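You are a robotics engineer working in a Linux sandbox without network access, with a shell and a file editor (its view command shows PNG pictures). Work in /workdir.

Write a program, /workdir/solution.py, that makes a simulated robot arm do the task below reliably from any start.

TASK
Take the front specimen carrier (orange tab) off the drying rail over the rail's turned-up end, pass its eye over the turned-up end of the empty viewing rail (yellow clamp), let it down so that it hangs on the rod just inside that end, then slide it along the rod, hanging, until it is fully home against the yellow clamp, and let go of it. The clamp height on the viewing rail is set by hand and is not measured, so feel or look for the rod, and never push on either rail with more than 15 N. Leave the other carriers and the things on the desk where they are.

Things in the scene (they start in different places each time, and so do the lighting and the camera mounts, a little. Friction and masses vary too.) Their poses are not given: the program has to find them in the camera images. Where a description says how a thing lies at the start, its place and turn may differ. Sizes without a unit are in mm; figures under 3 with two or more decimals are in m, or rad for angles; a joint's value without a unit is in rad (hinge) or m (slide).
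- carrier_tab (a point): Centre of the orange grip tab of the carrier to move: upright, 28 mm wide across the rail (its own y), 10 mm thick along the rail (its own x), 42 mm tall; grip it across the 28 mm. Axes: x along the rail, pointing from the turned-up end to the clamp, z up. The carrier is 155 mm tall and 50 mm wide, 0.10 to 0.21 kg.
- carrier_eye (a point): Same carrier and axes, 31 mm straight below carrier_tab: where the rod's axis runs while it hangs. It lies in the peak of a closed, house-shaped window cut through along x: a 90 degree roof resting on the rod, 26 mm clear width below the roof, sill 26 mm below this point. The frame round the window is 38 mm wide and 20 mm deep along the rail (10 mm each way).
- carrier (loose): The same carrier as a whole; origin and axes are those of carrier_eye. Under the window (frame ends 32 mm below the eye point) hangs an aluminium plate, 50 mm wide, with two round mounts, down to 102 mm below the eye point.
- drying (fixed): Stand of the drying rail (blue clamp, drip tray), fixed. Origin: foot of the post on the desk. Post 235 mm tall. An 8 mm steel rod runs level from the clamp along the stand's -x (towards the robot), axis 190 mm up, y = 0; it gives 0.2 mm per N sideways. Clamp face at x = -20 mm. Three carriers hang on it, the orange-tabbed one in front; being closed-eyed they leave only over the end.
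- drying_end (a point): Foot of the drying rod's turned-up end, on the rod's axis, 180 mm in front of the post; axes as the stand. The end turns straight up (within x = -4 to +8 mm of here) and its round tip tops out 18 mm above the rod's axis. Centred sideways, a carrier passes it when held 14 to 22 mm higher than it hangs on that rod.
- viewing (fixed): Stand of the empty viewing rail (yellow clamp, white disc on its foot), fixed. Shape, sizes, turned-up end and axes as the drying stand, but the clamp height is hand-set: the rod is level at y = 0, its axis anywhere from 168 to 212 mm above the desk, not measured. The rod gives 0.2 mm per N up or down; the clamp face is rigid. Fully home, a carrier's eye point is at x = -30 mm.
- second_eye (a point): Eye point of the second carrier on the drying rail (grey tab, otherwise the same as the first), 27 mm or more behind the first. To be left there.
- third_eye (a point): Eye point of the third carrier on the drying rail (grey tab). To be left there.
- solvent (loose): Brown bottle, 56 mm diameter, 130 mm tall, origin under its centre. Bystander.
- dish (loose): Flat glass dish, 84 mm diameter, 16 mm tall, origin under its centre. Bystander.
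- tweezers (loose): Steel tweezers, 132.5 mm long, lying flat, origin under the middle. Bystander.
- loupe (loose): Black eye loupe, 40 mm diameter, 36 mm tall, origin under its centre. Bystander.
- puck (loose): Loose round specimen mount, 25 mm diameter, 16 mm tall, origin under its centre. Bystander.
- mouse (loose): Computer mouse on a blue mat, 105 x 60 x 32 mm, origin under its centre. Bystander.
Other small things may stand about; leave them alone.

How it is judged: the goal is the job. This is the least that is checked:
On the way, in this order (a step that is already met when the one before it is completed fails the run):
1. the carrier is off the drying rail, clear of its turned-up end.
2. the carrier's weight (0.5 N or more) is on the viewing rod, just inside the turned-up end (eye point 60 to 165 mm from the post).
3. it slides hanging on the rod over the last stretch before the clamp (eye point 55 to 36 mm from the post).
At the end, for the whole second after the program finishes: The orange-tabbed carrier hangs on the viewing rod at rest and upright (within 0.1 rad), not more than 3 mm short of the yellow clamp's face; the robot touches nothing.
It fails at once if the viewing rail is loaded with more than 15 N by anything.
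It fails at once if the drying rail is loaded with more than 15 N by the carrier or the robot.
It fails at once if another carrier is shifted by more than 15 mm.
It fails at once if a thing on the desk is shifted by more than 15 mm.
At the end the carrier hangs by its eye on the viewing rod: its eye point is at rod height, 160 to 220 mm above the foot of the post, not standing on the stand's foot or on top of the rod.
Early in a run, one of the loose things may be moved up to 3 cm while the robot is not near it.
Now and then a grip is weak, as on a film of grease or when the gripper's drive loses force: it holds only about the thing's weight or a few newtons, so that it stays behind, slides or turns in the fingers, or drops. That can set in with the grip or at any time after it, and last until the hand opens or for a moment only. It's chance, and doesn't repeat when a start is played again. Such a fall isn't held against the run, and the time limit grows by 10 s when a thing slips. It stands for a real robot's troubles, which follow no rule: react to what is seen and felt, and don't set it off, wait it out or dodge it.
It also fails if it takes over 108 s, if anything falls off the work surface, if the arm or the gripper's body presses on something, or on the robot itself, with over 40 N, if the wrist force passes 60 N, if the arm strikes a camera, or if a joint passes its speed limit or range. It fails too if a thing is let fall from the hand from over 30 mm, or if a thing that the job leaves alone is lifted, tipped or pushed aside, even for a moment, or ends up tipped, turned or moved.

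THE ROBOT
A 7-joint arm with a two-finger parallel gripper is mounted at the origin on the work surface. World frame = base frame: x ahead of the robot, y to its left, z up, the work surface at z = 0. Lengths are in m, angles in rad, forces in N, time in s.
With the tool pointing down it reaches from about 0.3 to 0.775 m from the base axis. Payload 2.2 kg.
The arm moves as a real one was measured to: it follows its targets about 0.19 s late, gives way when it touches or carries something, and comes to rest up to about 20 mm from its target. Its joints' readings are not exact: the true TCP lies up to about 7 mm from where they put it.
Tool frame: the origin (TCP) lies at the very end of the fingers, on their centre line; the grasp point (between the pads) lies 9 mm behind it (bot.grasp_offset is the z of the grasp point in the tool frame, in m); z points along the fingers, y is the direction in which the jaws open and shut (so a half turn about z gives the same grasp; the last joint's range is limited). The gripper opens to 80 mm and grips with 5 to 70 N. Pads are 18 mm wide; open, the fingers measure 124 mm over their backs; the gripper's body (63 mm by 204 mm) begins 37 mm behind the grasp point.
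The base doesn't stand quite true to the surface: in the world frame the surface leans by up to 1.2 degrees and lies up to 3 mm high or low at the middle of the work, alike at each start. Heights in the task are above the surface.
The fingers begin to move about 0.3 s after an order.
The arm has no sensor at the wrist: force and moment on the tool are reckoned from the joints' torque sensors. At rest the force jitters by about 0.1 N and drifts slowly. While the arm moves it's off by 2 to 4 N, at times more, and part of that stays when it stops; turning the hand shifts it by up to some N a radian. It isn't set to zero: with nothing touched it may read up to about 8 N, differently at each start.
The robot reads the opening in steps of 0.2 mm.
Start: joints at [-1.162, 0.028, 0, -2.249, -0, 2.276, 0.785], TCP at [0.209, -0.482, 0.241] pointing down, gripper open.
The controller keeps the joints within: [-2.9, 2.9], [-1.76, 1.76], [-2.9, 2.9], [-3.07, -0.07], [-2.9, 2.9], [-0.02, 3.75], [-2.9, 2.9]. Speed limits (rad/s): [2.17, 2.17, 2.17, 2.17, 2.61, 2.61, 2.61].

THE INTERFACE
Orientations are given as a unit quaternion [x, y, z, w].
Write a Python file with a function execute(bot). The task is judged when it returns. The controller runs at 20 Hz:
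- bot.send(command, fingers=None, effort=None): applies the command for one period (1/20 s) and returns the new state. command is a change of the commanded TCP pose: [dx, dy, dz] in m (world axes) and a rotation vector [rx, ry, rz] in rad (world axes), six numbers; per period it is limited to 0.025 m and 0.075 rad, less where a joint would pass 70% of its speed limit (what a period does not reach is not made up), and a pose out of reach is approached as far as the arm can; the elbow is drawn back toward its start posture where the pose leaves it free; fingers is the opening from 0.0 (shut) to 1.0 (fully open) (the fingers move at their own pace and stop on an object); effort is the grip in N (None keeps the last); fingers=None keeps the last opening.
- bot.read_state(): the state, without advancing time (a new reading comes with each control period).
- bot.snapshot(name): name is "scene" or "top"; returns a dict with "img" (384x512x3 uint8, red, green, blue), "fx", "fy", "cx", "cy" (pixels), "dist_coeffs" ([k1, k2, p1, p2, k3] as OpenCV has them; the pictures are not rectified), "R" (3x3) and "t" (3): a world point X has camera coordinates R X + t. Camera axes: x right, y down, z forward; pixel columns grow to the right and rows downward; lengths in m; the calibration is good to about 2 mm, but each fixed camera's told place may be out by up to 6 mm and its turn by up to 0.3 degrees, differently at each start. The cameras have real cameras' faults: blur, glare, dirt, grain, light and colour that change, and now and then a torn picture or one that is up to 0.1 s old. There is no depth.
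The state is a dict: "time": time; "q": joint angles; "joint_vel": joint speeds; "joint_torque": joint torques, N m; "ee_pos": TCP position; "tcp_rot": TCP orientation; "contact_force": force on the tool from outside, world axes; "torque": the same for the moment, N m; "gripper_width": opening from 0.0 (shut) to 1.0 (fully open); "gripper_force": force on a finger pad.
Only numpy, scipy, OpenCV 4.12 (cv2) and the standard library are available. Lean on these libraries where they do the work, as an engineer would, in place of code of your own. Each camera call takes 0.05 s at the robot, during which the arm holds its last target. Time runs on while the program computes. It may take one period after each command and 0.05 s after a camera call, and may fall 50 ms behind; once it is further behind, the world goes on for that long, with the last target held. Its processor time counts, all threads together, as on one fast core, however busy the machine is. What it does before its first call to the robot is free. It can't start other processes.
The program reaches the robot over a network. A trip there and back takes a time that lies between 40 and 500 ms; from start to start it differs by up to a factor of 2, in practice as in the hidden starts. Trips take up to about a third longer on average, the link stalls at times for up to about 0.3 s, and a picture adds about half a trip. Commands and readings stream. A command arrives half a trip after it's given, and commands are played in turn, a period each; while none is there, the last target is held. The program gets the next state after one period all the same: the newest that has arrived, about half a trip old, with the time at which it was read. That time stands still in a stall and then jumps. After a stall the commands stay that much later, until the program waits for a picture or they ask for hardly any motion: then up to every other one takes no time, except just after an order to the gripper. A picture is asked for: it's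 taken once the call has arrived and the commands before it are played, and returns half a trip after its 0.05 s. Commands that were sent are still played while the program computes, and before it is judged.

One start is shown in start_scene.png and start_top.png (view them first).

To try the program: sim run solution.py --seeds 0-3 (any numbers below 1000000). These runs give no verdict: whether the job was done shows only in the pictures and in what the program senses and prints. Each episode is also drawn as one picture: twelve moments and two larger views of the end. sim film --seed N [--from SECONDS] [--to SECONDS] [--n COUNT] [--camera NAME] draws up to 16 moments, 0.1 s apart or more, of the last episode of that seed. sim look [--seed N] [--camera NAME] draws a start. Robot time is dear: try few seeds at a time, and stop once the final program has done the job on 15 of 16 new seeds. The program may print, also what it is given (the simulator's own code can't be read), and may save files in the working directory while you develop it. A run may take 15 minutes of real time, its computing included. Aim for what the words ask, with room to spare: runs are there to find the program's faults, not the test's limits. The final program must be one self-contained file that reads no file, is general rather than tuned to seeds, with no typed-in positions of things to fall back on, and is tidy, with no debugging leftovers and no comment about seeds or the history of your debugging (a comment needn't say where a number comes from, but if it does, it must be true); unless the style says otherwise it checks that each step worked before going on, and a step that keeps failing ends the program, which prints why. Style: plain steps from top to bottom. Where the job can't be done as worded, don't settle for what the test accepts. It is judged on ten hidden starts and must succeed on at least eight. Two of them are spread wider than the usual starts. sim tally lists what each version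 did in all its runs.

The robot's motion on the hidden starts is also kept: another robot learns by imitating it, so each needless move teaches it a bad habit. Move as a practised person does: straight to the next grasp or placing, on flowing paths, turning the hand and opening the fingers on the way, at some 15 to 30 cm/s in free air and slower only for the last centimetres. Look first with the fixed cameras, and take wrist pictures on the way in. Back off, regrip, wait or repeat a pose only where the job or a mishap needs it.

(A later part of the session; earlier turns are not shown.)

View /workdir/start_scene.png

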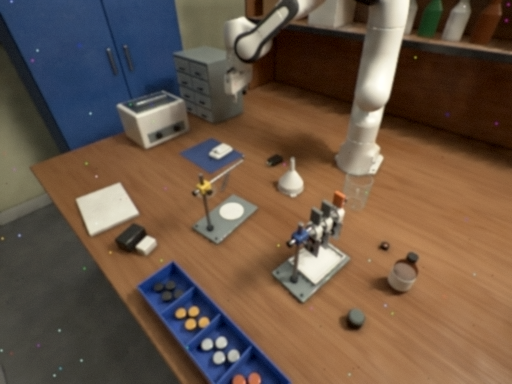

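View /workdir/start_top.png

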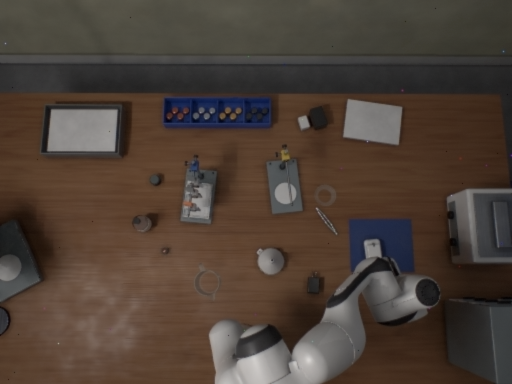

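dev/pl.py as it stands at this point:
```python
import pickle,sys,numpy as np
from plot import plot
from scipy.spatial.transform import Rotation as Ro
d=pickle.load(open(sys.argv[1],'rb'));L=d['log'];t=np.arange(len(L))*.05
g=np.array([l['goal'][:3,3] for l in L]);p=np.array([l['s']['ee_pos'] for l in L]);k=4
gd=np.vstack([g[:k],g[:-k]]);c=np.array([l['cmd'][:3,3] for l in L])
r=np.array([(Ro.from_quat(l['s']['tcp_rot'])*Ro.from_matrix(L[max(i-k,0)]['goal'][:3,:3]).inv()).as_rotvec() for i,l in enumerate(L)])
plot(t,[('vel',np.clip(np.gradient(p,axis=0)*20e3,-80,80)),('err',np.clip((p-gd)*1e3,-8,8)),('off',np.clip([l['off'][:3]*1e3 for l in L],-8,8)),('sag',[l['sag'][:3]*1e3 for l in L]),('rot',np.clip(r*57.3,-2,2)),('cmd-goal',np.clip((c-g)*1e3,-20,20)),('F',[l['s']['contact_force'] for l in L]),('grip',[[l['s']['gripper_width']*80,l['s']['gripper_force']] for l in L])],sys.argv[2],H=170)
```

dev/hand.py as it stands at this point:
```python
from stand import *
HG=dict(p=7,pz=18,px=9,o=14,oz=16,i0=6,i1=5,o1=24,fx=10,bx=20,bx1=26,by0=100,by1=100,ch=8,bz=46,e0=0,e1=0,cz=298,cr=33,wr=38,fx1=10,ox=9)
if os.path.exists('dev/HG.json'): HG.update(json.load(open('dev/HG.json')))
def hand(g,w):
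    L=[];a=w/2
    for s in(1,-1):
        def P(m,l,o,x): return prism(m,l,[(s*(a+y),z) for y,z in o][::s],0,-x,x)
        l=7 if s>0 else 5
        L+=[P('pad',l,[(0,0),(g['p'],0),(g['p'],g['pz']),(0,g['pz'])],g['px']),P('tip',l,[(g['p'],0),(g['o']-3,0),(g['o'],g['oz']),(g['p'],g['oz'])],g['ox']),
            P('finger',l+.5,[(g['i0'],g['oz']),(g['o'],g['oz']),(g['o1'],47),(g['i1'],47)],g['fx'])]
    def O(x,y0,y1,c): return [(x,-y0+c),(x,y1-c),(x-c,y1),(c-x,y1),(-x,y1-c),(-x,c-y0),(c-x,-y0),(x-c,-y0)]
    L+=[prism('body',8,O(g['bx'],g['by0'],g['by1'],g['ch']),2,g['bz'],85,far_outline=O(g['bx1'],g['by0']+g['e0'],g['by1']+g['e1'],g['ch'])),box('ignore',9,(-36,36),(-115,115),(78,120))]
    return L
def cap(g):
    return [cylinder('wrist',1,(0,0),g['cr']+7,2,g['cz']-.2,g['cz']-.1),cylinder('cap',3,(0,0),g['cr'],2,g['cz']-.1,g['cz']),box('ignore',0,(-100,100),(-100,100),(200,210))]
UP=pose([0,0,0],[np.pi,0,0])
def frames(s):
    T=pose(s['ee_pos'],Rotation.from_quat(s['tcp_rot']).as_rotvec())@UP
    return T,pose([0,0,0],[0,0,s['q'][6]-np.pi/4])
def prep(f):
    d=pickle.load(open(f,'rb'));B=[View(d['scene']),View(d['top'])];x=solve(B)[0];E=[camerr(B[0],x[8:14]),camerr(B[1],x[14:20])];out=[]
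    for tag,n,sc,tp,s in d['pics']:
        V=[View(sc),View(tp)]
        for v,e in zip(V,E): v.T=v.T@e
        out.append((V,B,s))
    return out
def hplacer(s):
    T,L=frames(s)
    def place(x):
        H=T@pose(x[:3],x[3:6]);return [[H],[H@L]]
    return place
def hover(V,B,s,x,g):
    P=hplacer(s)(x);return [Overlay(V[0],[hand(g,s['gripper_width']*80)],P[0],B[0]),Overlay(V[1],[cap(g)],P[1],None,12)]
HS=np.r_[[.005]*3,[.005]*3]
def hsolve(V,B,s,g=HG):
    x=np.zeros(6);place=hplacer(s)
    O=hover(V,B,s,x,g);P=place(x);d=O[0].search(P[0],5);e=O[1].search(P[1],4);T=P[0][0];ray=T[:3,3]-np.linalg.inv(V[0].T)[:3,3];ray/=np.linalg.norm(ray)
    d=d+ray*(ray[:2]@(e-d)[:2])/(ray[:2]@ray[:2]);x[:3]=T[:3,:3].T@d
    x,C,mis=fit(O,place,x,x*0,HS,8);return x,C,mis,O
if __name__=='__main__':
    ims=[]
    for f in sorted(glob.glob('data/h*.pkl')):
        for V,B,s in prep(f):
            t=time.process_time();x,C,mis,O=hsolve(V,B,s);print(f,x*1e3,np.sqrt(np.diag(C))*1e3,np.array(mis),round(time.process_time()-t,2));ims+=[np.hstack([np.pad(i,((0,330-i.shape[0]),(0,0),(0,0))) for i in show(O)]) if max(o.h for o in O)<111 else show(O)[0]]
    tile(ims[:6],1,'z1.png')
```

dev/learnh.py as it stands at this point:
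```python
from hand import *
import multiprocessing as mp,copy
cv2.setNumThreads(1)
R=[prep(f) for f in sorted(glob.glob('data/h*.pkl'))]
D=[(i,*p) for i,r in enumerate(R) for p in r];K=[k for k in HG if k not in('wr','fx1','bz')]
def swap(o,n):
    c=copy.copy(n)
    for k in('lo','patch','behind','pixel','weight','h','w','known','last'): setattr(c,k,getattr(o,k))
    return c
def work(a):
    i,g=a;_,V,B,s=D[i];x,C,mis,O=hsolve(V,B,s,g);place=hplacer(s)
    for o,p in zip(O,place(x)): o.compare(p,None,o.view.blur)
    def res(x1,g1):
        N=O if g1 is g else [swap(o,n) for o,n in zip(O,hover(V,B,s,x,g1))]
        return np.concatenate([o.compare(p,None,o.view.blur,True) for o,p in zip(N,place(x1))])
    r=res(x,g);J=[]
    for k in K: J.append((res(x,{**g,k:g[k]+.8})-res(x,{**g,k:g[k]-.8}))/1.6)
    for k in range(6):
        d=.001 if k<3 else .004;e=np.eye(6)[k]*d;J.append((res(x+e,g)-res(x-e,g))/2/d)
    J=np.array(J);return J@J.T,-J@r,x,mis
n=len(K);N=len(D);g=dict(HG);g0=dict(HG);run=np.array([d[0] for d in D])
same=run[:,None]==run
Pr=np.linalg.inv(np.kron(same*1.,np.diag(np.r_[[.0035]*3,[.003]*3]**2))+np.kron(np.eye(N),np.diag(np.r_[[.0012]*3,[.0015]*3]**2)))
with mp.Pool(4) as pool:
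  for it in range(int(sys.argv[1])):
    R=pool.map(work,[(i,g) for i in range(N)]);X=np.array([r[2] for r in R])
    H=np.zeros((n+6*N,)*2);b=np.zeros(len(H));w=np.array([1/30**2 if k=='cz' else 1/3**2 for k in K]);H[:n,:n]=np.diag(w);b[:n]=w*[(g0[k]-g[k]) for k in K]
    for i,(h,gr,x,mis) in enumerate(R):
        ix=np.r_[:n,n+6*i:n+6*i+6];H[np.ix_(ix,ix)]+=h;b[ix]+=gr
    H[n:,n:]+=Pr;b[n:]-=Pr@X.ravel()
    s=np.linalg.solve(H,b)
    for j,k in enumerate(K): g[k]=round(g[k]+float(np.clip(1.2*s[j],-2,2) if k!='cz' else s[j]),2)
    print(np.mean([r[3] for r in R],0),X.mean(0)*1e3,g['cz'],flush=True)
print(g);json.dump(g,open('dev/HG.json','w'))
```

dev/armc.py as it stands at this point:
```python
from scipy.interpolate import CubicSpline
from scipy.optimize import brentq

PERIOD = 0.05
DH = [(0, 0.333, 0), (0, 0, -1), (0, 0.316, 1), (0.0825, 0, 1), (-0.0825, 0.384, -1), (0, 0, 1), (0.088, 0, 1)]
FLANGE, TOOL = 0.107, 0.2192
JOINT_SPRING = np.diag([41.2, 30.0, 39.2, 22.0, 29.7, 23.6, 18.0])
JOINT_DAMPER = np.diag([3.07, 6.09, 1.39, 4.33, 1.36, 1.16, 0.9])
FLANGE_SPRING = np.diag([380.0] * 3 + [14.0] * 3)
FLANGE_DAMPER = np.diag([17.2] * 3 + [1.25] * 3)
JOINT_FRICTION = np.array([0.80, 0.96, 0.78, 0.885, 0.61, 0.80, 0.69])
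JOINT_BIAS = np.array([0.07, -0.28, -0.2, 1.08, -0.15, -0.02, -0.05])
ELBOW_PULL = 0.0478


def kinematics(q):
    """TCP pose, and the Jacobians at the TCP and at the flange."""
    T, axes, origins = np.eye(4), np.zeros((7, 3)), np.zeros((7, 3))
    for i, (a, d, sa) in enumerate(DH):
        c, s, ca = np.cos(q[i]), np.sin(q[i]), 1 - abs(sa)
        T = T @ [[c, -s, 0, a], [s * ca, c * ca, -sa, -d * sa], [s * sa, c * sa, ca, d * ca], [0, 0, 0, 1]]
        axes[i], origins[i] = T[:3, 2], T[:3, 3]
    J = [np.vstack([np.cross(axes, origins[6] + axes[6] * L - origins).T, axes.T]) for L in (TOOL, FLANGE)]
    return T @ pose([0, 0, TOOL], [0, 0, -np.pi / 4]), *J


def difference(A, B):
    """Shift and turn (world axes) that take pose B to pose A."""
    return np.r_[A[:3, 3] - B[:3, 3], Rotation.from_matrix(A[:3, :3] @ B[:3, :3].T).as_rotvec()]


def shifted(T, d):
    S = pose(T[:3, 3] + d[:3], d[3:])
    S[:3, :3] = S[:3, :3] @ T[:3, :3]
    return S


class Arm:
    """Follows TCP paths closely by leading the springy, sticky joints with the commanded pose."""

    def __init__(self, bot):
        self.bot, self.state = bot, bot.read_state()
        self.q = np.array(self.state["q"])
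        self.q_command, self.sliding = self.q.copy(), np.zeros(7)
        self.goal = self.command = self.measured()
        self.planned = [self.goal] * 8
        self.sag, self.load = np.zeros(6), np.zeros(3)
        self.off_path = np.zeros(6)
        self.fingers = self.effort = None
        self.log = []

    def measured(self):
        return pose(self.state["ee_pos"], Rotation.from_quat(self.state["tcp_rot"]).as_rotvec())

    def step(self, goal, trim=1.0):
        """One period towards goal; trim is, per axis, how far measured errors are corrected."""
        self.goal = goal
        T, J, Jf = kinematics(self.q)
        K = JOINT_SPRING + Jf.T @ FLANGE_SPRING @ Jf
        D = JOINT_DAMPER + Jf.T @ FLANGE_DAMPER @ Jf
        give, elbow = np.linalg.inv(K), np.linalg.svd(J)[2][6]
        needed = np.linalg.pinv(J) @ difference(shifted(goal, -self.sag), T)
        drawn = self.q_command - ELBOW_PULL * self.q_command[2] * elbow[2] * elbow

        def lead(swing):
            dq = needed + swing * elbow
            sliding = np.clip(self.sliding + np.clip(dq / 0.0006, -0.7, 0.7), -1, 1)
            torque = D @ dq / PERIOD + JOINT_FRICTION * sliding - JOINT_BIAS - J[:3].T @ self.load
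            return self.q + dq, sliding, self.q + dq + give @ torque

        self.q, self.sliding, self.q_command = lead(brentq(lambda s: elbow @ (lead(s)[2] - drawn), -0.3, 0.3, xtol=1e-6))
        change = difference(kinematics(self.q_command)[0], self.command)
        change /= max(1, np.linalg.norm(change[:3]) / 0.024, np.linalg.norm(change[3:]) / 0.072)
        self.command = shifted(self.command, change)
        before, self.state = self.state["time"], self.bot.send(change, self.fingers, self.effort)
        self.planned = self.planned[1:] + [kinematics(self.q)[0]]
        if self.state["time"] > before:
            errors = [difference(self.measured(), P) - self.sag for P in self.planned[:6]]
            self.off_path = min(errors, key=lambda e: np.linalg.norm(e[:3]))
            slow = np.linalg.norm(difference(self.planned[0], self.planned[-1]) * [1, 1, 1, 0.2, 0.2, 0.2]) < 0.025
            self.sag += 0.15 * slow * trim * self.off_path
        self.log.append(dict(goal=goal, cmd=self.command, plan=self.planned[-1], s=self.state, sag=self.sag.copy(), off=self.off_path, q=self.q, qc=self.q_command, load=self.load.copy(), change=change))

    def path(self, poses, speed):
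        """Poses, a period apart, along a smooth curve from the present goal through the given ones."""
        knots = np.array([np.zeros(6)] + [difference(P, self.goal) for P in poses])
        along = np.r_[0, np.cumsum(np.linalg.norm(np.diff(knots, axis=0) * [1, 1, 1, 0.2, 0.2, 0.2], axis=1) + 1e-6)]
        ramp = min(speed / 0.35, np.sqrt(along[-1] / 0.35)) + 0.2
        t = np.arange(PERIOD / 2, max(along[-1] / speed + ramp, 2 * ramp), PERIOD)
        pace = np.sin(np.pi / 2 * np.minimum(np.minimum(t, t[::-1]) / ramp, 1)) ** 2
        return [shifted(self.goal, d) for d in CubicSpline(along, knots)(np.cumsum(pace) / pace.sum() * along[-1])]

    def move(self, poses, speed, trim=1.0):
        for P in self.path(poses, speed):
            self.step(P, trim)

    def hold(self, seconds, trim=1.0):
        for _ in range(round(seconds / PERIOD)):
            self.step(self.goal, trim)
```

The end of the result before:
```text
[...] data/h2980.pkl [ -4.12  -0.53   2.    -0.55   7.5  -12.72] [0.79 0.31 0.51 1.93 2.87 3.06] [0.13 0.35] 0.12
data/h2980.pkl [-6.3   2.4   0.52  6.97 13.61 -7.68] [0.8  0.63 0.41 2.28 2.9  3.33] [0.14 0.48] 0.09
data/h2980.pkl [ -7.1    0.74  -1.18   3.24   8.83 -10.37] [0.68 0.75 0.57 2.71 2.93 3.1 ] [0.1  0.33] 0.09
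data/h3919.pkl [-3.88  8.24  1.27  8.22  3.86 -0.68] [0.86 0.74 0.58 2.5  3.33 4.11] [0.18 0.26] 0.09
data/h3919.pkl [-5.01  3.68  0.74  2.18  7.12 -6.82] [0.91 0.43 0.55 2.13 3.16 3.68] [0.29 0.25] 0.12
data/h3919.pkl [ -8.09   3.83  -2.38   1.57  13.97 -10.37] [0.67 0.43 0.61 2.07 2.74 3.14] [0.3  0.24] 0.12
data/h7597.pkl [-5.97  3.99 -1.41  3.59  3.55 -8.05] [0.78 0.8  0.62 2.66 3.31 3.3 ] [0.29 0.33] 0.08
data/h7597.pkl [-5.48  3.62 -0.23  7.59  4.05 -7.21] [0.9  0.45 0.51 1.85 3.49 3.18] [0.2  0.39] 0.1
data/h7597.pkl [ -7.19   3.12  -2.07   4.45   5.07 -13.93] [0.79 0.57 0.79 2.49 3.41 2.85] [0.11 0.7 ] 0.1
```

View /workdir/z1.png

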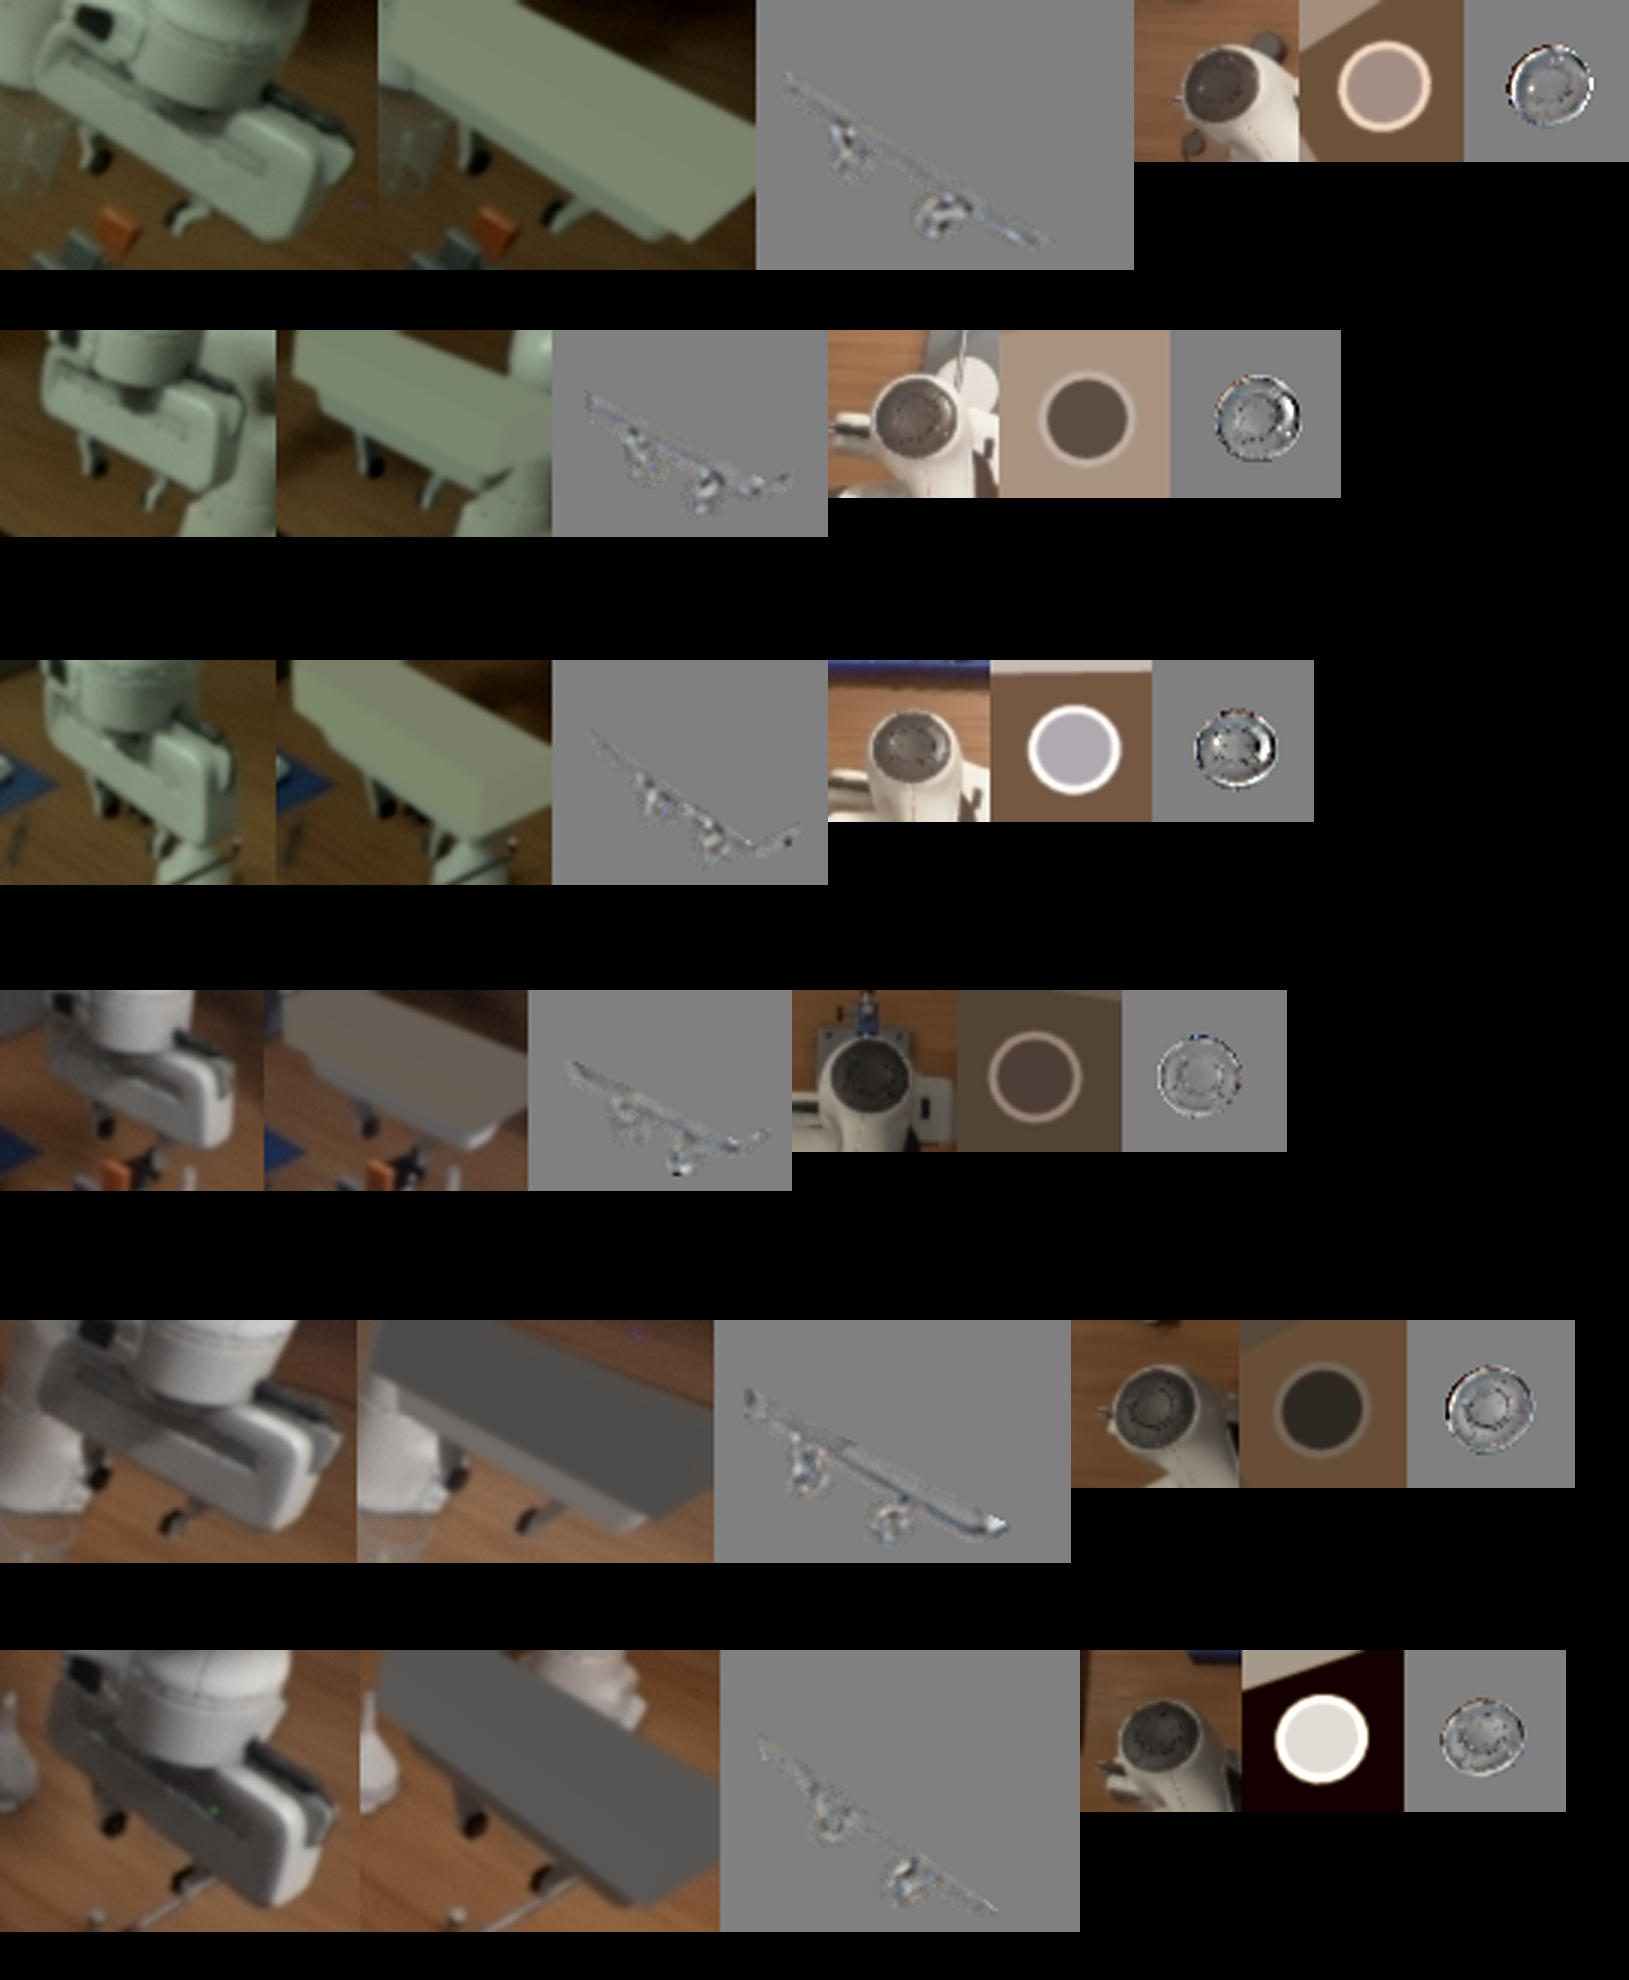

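```bash
cd /workdir; python3 - <<'E'
import json
s=open('dev/hand.py').read()
a=s.index("def cap(");b=s.index("UP=")
s=s[:a]+'''def cap(g):
    return [cylinder('wrist',1,(0,0),g['wr'],2,g['wz'],g['cz']-g['dz']),cylinder('ring',2,(0,0),g['rr'],2,g['cz']-.3,g['cz']-.2),cylinder('cap',3,(0,0),g['cr'],2,g['cz']-.1,g['cz']),
       box('ignore',0,(-45,45),(-130,130),(110,140)),box('ignore',1.5,(-130,-20),(-48,48),(215,280))]
'''+s[b:]
s=s.replace("P[1],None,12)","P[1],B[1])").replace("wr=38,","wr=38,wz=230,dz=10,rr=36,")
s=s.replace("box('ignore',9,(-36,36),(-115,115),(78,120))","box('ignore',9,(-32,32),(-108,112),(83,120))")
open('dev/hand.py','w').write(s)
g=json.load(open('dev/HG.json'));g['wr']=42;json.dump(g,open('dev/HG.json','w'))
s=open('dev/learnh.py').read().replace("('wr','fx1','bz')","('wz','fx1','bz')");open('dev/learnh.py','w').write(s)
s=open('dev/armc.py').read()
a=s.index("JOINT_SPRING =");b=s.index("def kinematics")
s=s[:a]+'''JOINT_SPRING = np.diag([35.7, 30.0, 51.7, 19.0, 34.4, 19.9, 5.8])
JOINT_DAMPER = np.diag([3.66, 6.46, 9.57, 4.44, 3.53, 1.49, 0.5])
JOINT_MASS = np.diag([0.38, 0.76, 0.01, 0.01, 0.01, 0.06, 0.03])
FLANGE_SPRING = np.diag([293.0] * 3 + [8.84] * 3)
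FLANGE_DAMPER = np.diag([21.0] * 3 + [1.08] * 3)
FLANGE_MASS = np.diag([3.0] * 3 + [0.0] * 3)
JOINT_FRICTION = np.array([0.59, 0.88, 0.47, 0.73, 0.635, 0.64, 0.26])
JOINT_BIAS = np.array([-0.15, -0.24, 0.36, 0.86, -0.21, -0.06, -0.035])
ELBOW_PULL = 0.041


'''+s[b:]
s=s.replace("        give, elbow","        M = JOINT_MASS + Jf.T @ FLANGE_MASS @ Jf\n        give, elbow")
s=s.replace("torque = D @ dq / PERIOD +","torque = 0.7 * M @ (dq - self.dq) / PERIOD ** 2 + D @ dq / PERIOD +")
s=s.replace("return self.q + dq, sliding,","return dq, self.q + dq, sliding,").replace("self.q, self.sliding, self.q_command = lead","self.dq, self.q, self.sliding, self.q_command = lead").replace("lead(s)[2]","lead(s)[3]")
s=s.replace("        self.goal = self.command = self.measured()","        self.dq = np.zeros(7)\n        self.goal = self.measured()\n        self.command = pose([0, 0, -0.0045]) @ self.goal")
s=s.replace('''    def move(self, poses, speed, trim=1.0):
        for P in self.path(poses, speed):
            self.step(P, trim)
''','''    def move(self, poses, speed, trim=1.0, give=np.inf):
        for P in self.path(poses, speed):
            self.step(P, trim)
            if np.linalg.norm(self.off_path[:3]) > give:
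                return False
        return True
''')
open('dev/armc.py','w').write(s)
E
export OMP_NUM_THREADS=1 OPENBLAS_NUM_THREADS=1; python3 dev/learnh.py 6;python3 dev/hand.py
cat > dev/t2_main.py <<'E'
def execute(bot):
    import pickle
    sh={'scene':[],'top':[]}
    for c in ('scene','top','scene','top','scene'): sh[c].append(bot.snapshot(c))
    n=int(abs(sh['top'][0]['t'][0])*1e7)%10000;print(n)
    arm=Arm(bot);pics=[];truth={}
    try: job(bot,arm,sh,pics,truth)
    finally: pickle.dump(dict(sh,log=arm.log,pics=pics,truth=truth),open('/workdir/data/g%04d.pkl'%n,'wb'))
def job(bot,arm,sh,pics,truth):
    B=[View(sh['scene']),View(sh['top'])];x=solve(B)[0];a,b=world(x);C,W,R=a[2],b[1],a[1];print(x[:8]*1e3)
    CE=[camerr(B[0],x[8:14]),camerr(B[1],x[14:20])];st={'E':pose([-.005,.003,0],[.003,.006,-.007])}
    def pic(tag):
        arm.hold(.4);sc=[bot.snapshot('scene'),bot.snapshot('scene')];tp=[bot.snapshot('top')];s=bot.read_state();pics.append((tag,len(arm.log),sc,tp,s))
        V=[View(sc),View(tp)]
        for v,e in zip(V,CE): v.T=v.T@e
        return V,B,s
    def at(F,x,z,y=0): return F@pose([x,y,z+.028])@np.linalg.inv(st['E'])@UP
    def eye(F): return (np.linalg.inv(F)@arm.measured()@UP@st['E'])[:3,3]*1e3-[0,0,28]
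    H=at(C,0,.042);arm.fingers=.7
    mid=shifted(arm.goal,difference(H,arm.goal)*.55);mid[2,3]=.31
    arm.move([mid,H],.28);e=hsolve(*pic('hover'))[0];print('E',e*1e3);st['E']=pose(e[:3],e[3:])
    arm.move([at(C,0,.018),at(C,0,0)],.08);arm.hold(.3);print('pre',eye(C))
    arm.fingers,arm.effort=0,50;arm.hold(1.1,0);print('grip',eye(C),arm.state['gripper_width']*80,arm.state['gripper_force']);truth['grip']=arm.measured()
    arm.load=np.array([0,0,-1.5])
    arm.move([at(R,-.153,.018)],.04,0);arm.hold(.3);pic('lifted')
    def probe(F,x,tag):
        for k,(y,z) in enumerate(((.015,.016),(-.015,.016),(0,.029),(0,-.007))):
            if k>1: arm.move([at(F,x,.016,y0)],.03,0)
            arm.move([at(F,x,z,y+(y0 if k>1 else 0))],.025,0);arm.hold(.5,0);truth[tag,k]=arm.measured();p=eye(F);print(tag,k,p,np.array(arm.state['contact_force']))
            if k==0: p0=p
            if k==1: y0=(p0[1]+p[1])/2e3;print('  y0',y0*1e3)
        return y0
    y0=probe(R,-.153,'dry');arm.move([at(R,-.153,.018,y0)],.03,0);arm.hold(.3)
    if not arm.move([at(R,-.205,.018,y0)],.02,0,.004): print('blocked');return
    arm.move([at(R,-.222,.018),at(W,-.225,.018),at(W,-.21,.018)],.15) if 0 else (arm.move([at(R,-.22,.018)],.05),arm.move([at(W,-.215,.018)],.18))
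    e2=hsolve(*pic('front'))[0];print('E',e2*1e3);e[1]=e2[1];st['E']=pose(e[:3],e[3:])
    arm.move([at(W,-.205,.018)],.03);arm.hold(.2)
    if not arm.move([at(W,-.153,.018)],.02,0,.004): print('blocked');return
    y0=probe(W,-.153,'view');z0=eye(W)[2]/1e3
    arm.load=np.array([0,0,1.]);arm.move([at(W,-.153,z0,y0)],.03,0)
    arm.move([at(W,-.042,z0,y0)],.06,0);print('near',eye(W));arm.move([at(W,-.022,z0,y0)],.015,0);arm.hold(.4,0);print('home',eye(W),arm.state['contact_force']);truth['home']=arm.measured()
    xh=eye(W)[0]/1e3;arm.load=np.zeros(3);arm.move([at(W,xh+.001,z0,y0)],.03,0)
    arm.fingers=.7;arm.hold(.7,0);arm.move([at(W,xh,.03),at(W,xh-.04,.08)],.15);pic('end')
E
cat > dev/mk.sh <<'E'
(cat dev/vis.py; sed -n '/^G=/,/^if __name__/p' dev/stand.py | sed '$d' | sed "s#^if os.path.exists.*#G.update($(cat dev/G.json))#"; sed -n '/^HG=/,/^if __name__/p' dev/hand.py | sed '$d' | sed "s#^if os.path.exists.*#HG.update($(cat dev/HG.json))#"; echo "np.set_printoptions(precision=1,suppress=True,linewidth=200)"; cat dev/armc.py dev/$1_main.py) > dev/$1.py
E
sh dev/mk.sh t2; sim run dev/t2.py --seeds 21,25
```

```text
[0.22 0.3 ] [-6.94  2.45 -1.08  3.85  7.02 -8.13] 295.72
[0.22 0.31] [-6.53  2.67 -0.64  3.73  8.02 -8.73] 295.35
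[0.22 0.31] [-6.26  2.89 -0.42  4.49  8.02 -9.22] 295.52
[0.22 0.32] [-6.18  2.95 -0.47  4.66  7.81 -9.  ] 295.22
[0.22 0.32] [-6.08  3.02 -0.49  4.8   7.76 -9.15] 295.22
[0.22 0.32] [-6.19  3.04 -0.63  4.75  8.42 -9.36] 295.36
{'p': 8.27, 'pz': 15.13, 'px': 7.15, 'o': 16.58, 'oz': 16.15, 'i0': 7.22, 'i1': 19.37, 'o1': 31.16, 'fx': 8.54, 'bx': 16.2, 'bx1': 25.93, 'by0': 96.41, 'by1': 95.82, 'ch': 4.16, 'bz': 46, 'e0': 5.76, 'e1': 8.9, 'cz': 295.36, 'cr': 33.04, 'wr': 40.15, 'wz': 230, 'dz': 15.22, 'rr': 33.82, 'fx1': 10, 'ox': 7.21}
data/h2980.pkl [ -4.54  -0.68   1.24   4.03   7.78 -15.51] [0.69 0.28 0.44 1.73 2.65 2.93] [0.17 0.27] 0.15
data/h2980.pkl [ -7.49   1.53  -0.17   5.95  16.72 -10.34] [0.72 0.57 0.37 2.16 2.77 3.06] [0.17 0.29] 0.1
data/h2980.pkl [ -7.29   0.91  -0.99   4.04   9.68 -13.06] [0.59 0.66 0.48 2.44 2.68 2.61] [0.12 0.31] 0.1
data/h3919.pkl [-4.57  7.72  0.49  6.16  1.95 -0.05] [0.8  0.7  0.54 2.39 3.22 4.01] [0.24 0.24] 0.12
data/h3919.pkl [-5.03  3.73  0.48  4.    7.13 -7.75] [0.84 0.4  0.51 2.04 3.07 3.6 ] [0.3  0.26] 0.15
data/h3919.pkl [-7.82  3.99 -2.08  1.13 13.05 -9.42] [0.63 0.4  0.55 2.03 2.64 2.95] [0.35 0.28] 0.16
data/h7597.pkl [-5.86  4.01 -1.43  5.51 -0.18 -7.67] [0.71 0.72 0.51 2.45 3.15 2.95] [0.27 0.38] 0.11
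data/h7597.pkl [-5.98  3.29 -0.59  6.15  5.74 -6.87] [0.81 0.4  0.44 1.68 3.28 2.92] [0.21 0.39] 0.13
data/h7597.pkl [ -7.12   3.38  -1.62   9.     7.12 -13.27] [0.65 0.46 0.57 1.88 3.1  2.26] [0.14 0.48] 0.14
seed 21: ran (49.18 s, 1.31 s of it while the program computed)
  peaks (forces smoothed over 0.04 s; joint_speed as a share of its limit): {'wrist_N': 5.9, 'joint_speed': 0.31}
  printed:
    5712
    [ 673.5  233.4 -165.1  664.   -15.2 -156.8  210.2 -132.7]
    E [ -4.8  -0.5   0.5   7.9  10.5 -18.3]
    pre [-0.6  0.4 -1.6]
    grip [-0.2  0.2  0.9] 27.427577639751554 49.94506359100342
    dry 0 [-152.6   10.4   16.4] [-3.8 -1.  -0.5]
    dry 1 [-152.2  -10.    16.4] [-2.5  4.2 -1.8]
      y0 0.19538387713962724
    dry 2 [-153.7    1.1   23.2] [-1.8  2.9 -4.2]
    dry 3 [-152.5    0.5    0.6] [-3.1  0.2  4.1]
    E [-4.9  0.8  1.8  4.5  8.  -5.3]
    view 0 [-152.7    8.9   16.6] [-2.9 -1.6  0.7]
    view 1 [-152.5  -11.6   15.8] [-0.9  4.3 -2.1]
      y0 -1.3724010695529874
    view 2 [-154.1    0.6   24.2] [-1.5  2.1 -2.5]
    view 3 [-152.3   -1.3   -1.7] [-2.1  1.3  3.2]
    near [-45.4  -1.6  -0.2]
    home [-28.8  -1.7   0.1] [-5.7  3.5  1.9]
seed 25: ran (50.28 s, 1.23 s of it while the program computed)
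  peaks (forces smoothed over 0.04 s; joint_speed as a share of its limit): {'wrist_N': 6.29, 'joint_speed': 0.27}
  printed:
    4634
    [ 687.6  151.6  -49.6  677.5 -116.1  114.6  182.5 -143.1]
    E [-8.7 -1.6  0.   6.3  7.9 -5. ]
    pre [-0.7  0.5 -2.2]
    grip [-0.6  0.3  0.8] 27.427577639751554 49.978761076927185
    dry 0 [-152.4   10.2   16.7] [ 0.8 -4.8 -2.3]
    dry 1 [-152.    -9.9   15.8] [ 1.1  1.7 -1.9]
      y0 0.14001928749117898
    dry 2 [-153.7    2.    23.2] [ 1.6 -1.2 -5.1]
    dry 3 [-152.3    0.5    0.5] [-2.4 -2.1  4.2]
    E [-6.2  3.7  1.9  7.7  2.2 -0.5]
    view 0 [-152.3    9.7   15.7] [ 1.3 -5.8 -1.2]
    view 1 [-153.6  -11.2   15.3] [ 1.5  0.4 -1.1]
      y0 -0.7624457930279807
    view 2 [-153.5   -0.4   22.6] [ 2.4 -1.9 -4.8]
    view 3 [-152.7   -0.8   -3.4] [-1.6 -1.4  3.9]
    near [-49.2  -0.7  -2.2]
    home [-29.6  -0.7  -1.8] [-5.5 -1.8  4.3]
seed 21 drawn, picture: /workdir/pics/film_29_21.png
seed 25 drawn, picture: /workdir/pics/film_29_25.png
2 run
```

View /workdir/pics/film_29_21.png

```bash
cd /workdir; python3 dev/pl.py data/g4634.pkl z1.png
```

View /workdir/z1.png

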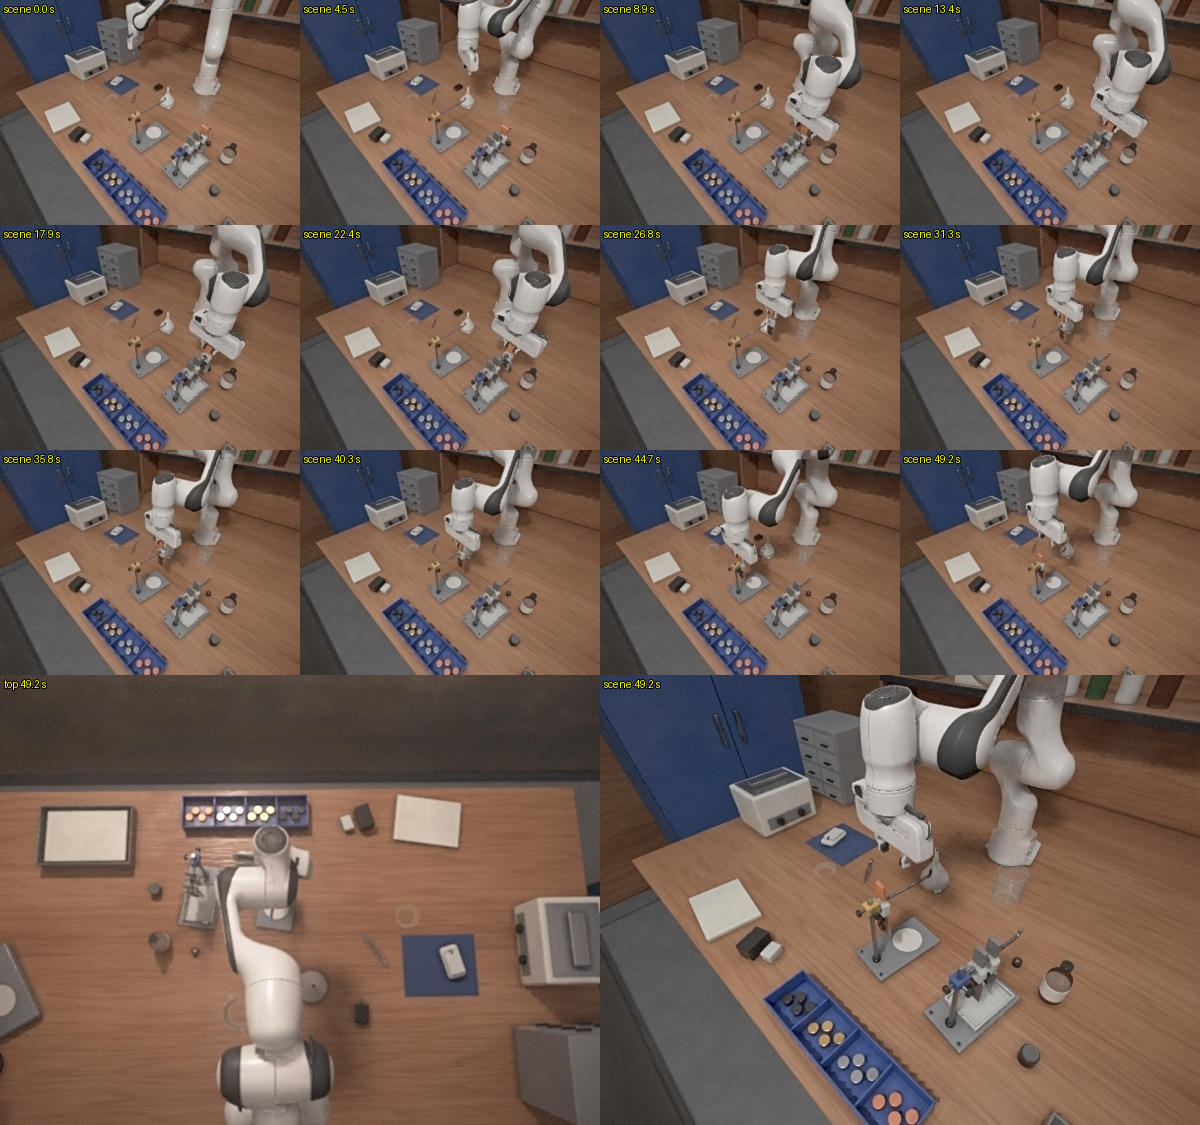

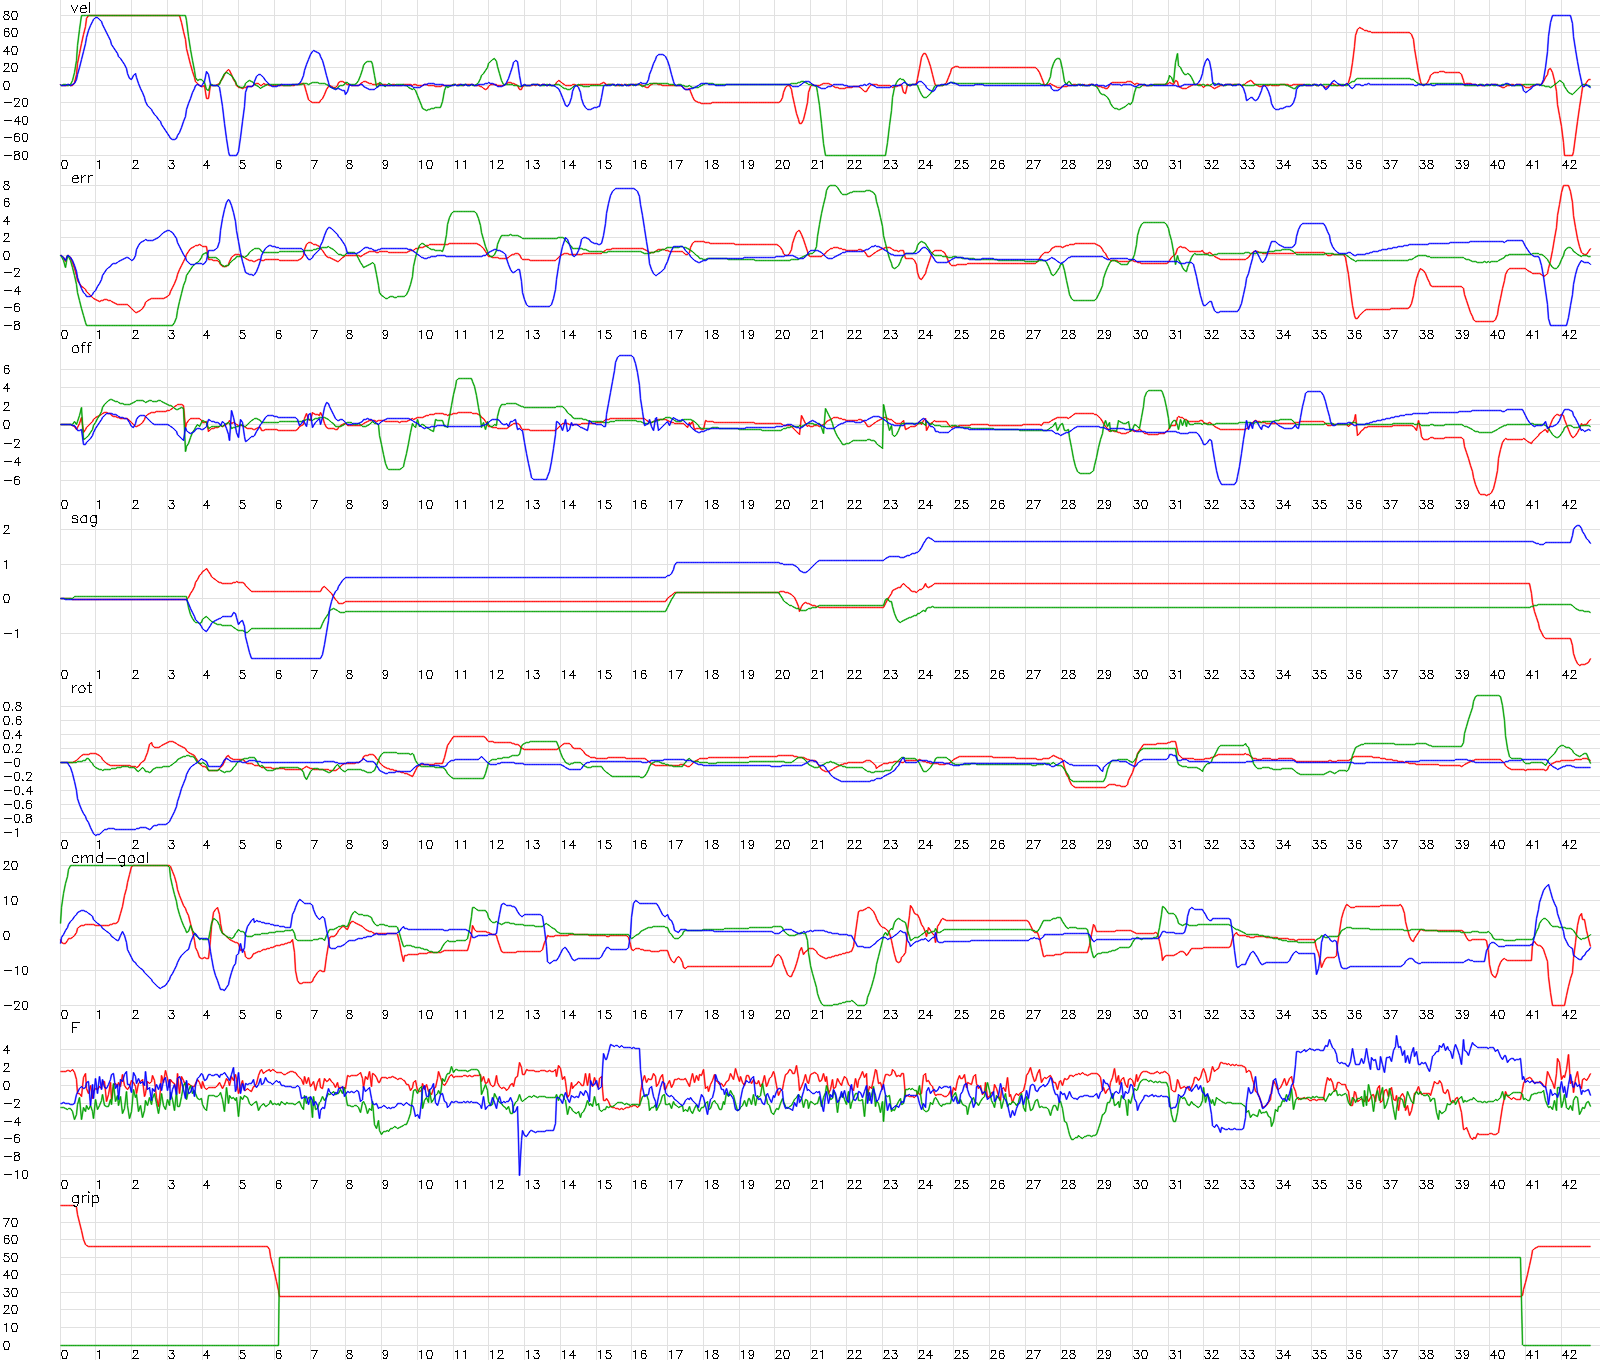

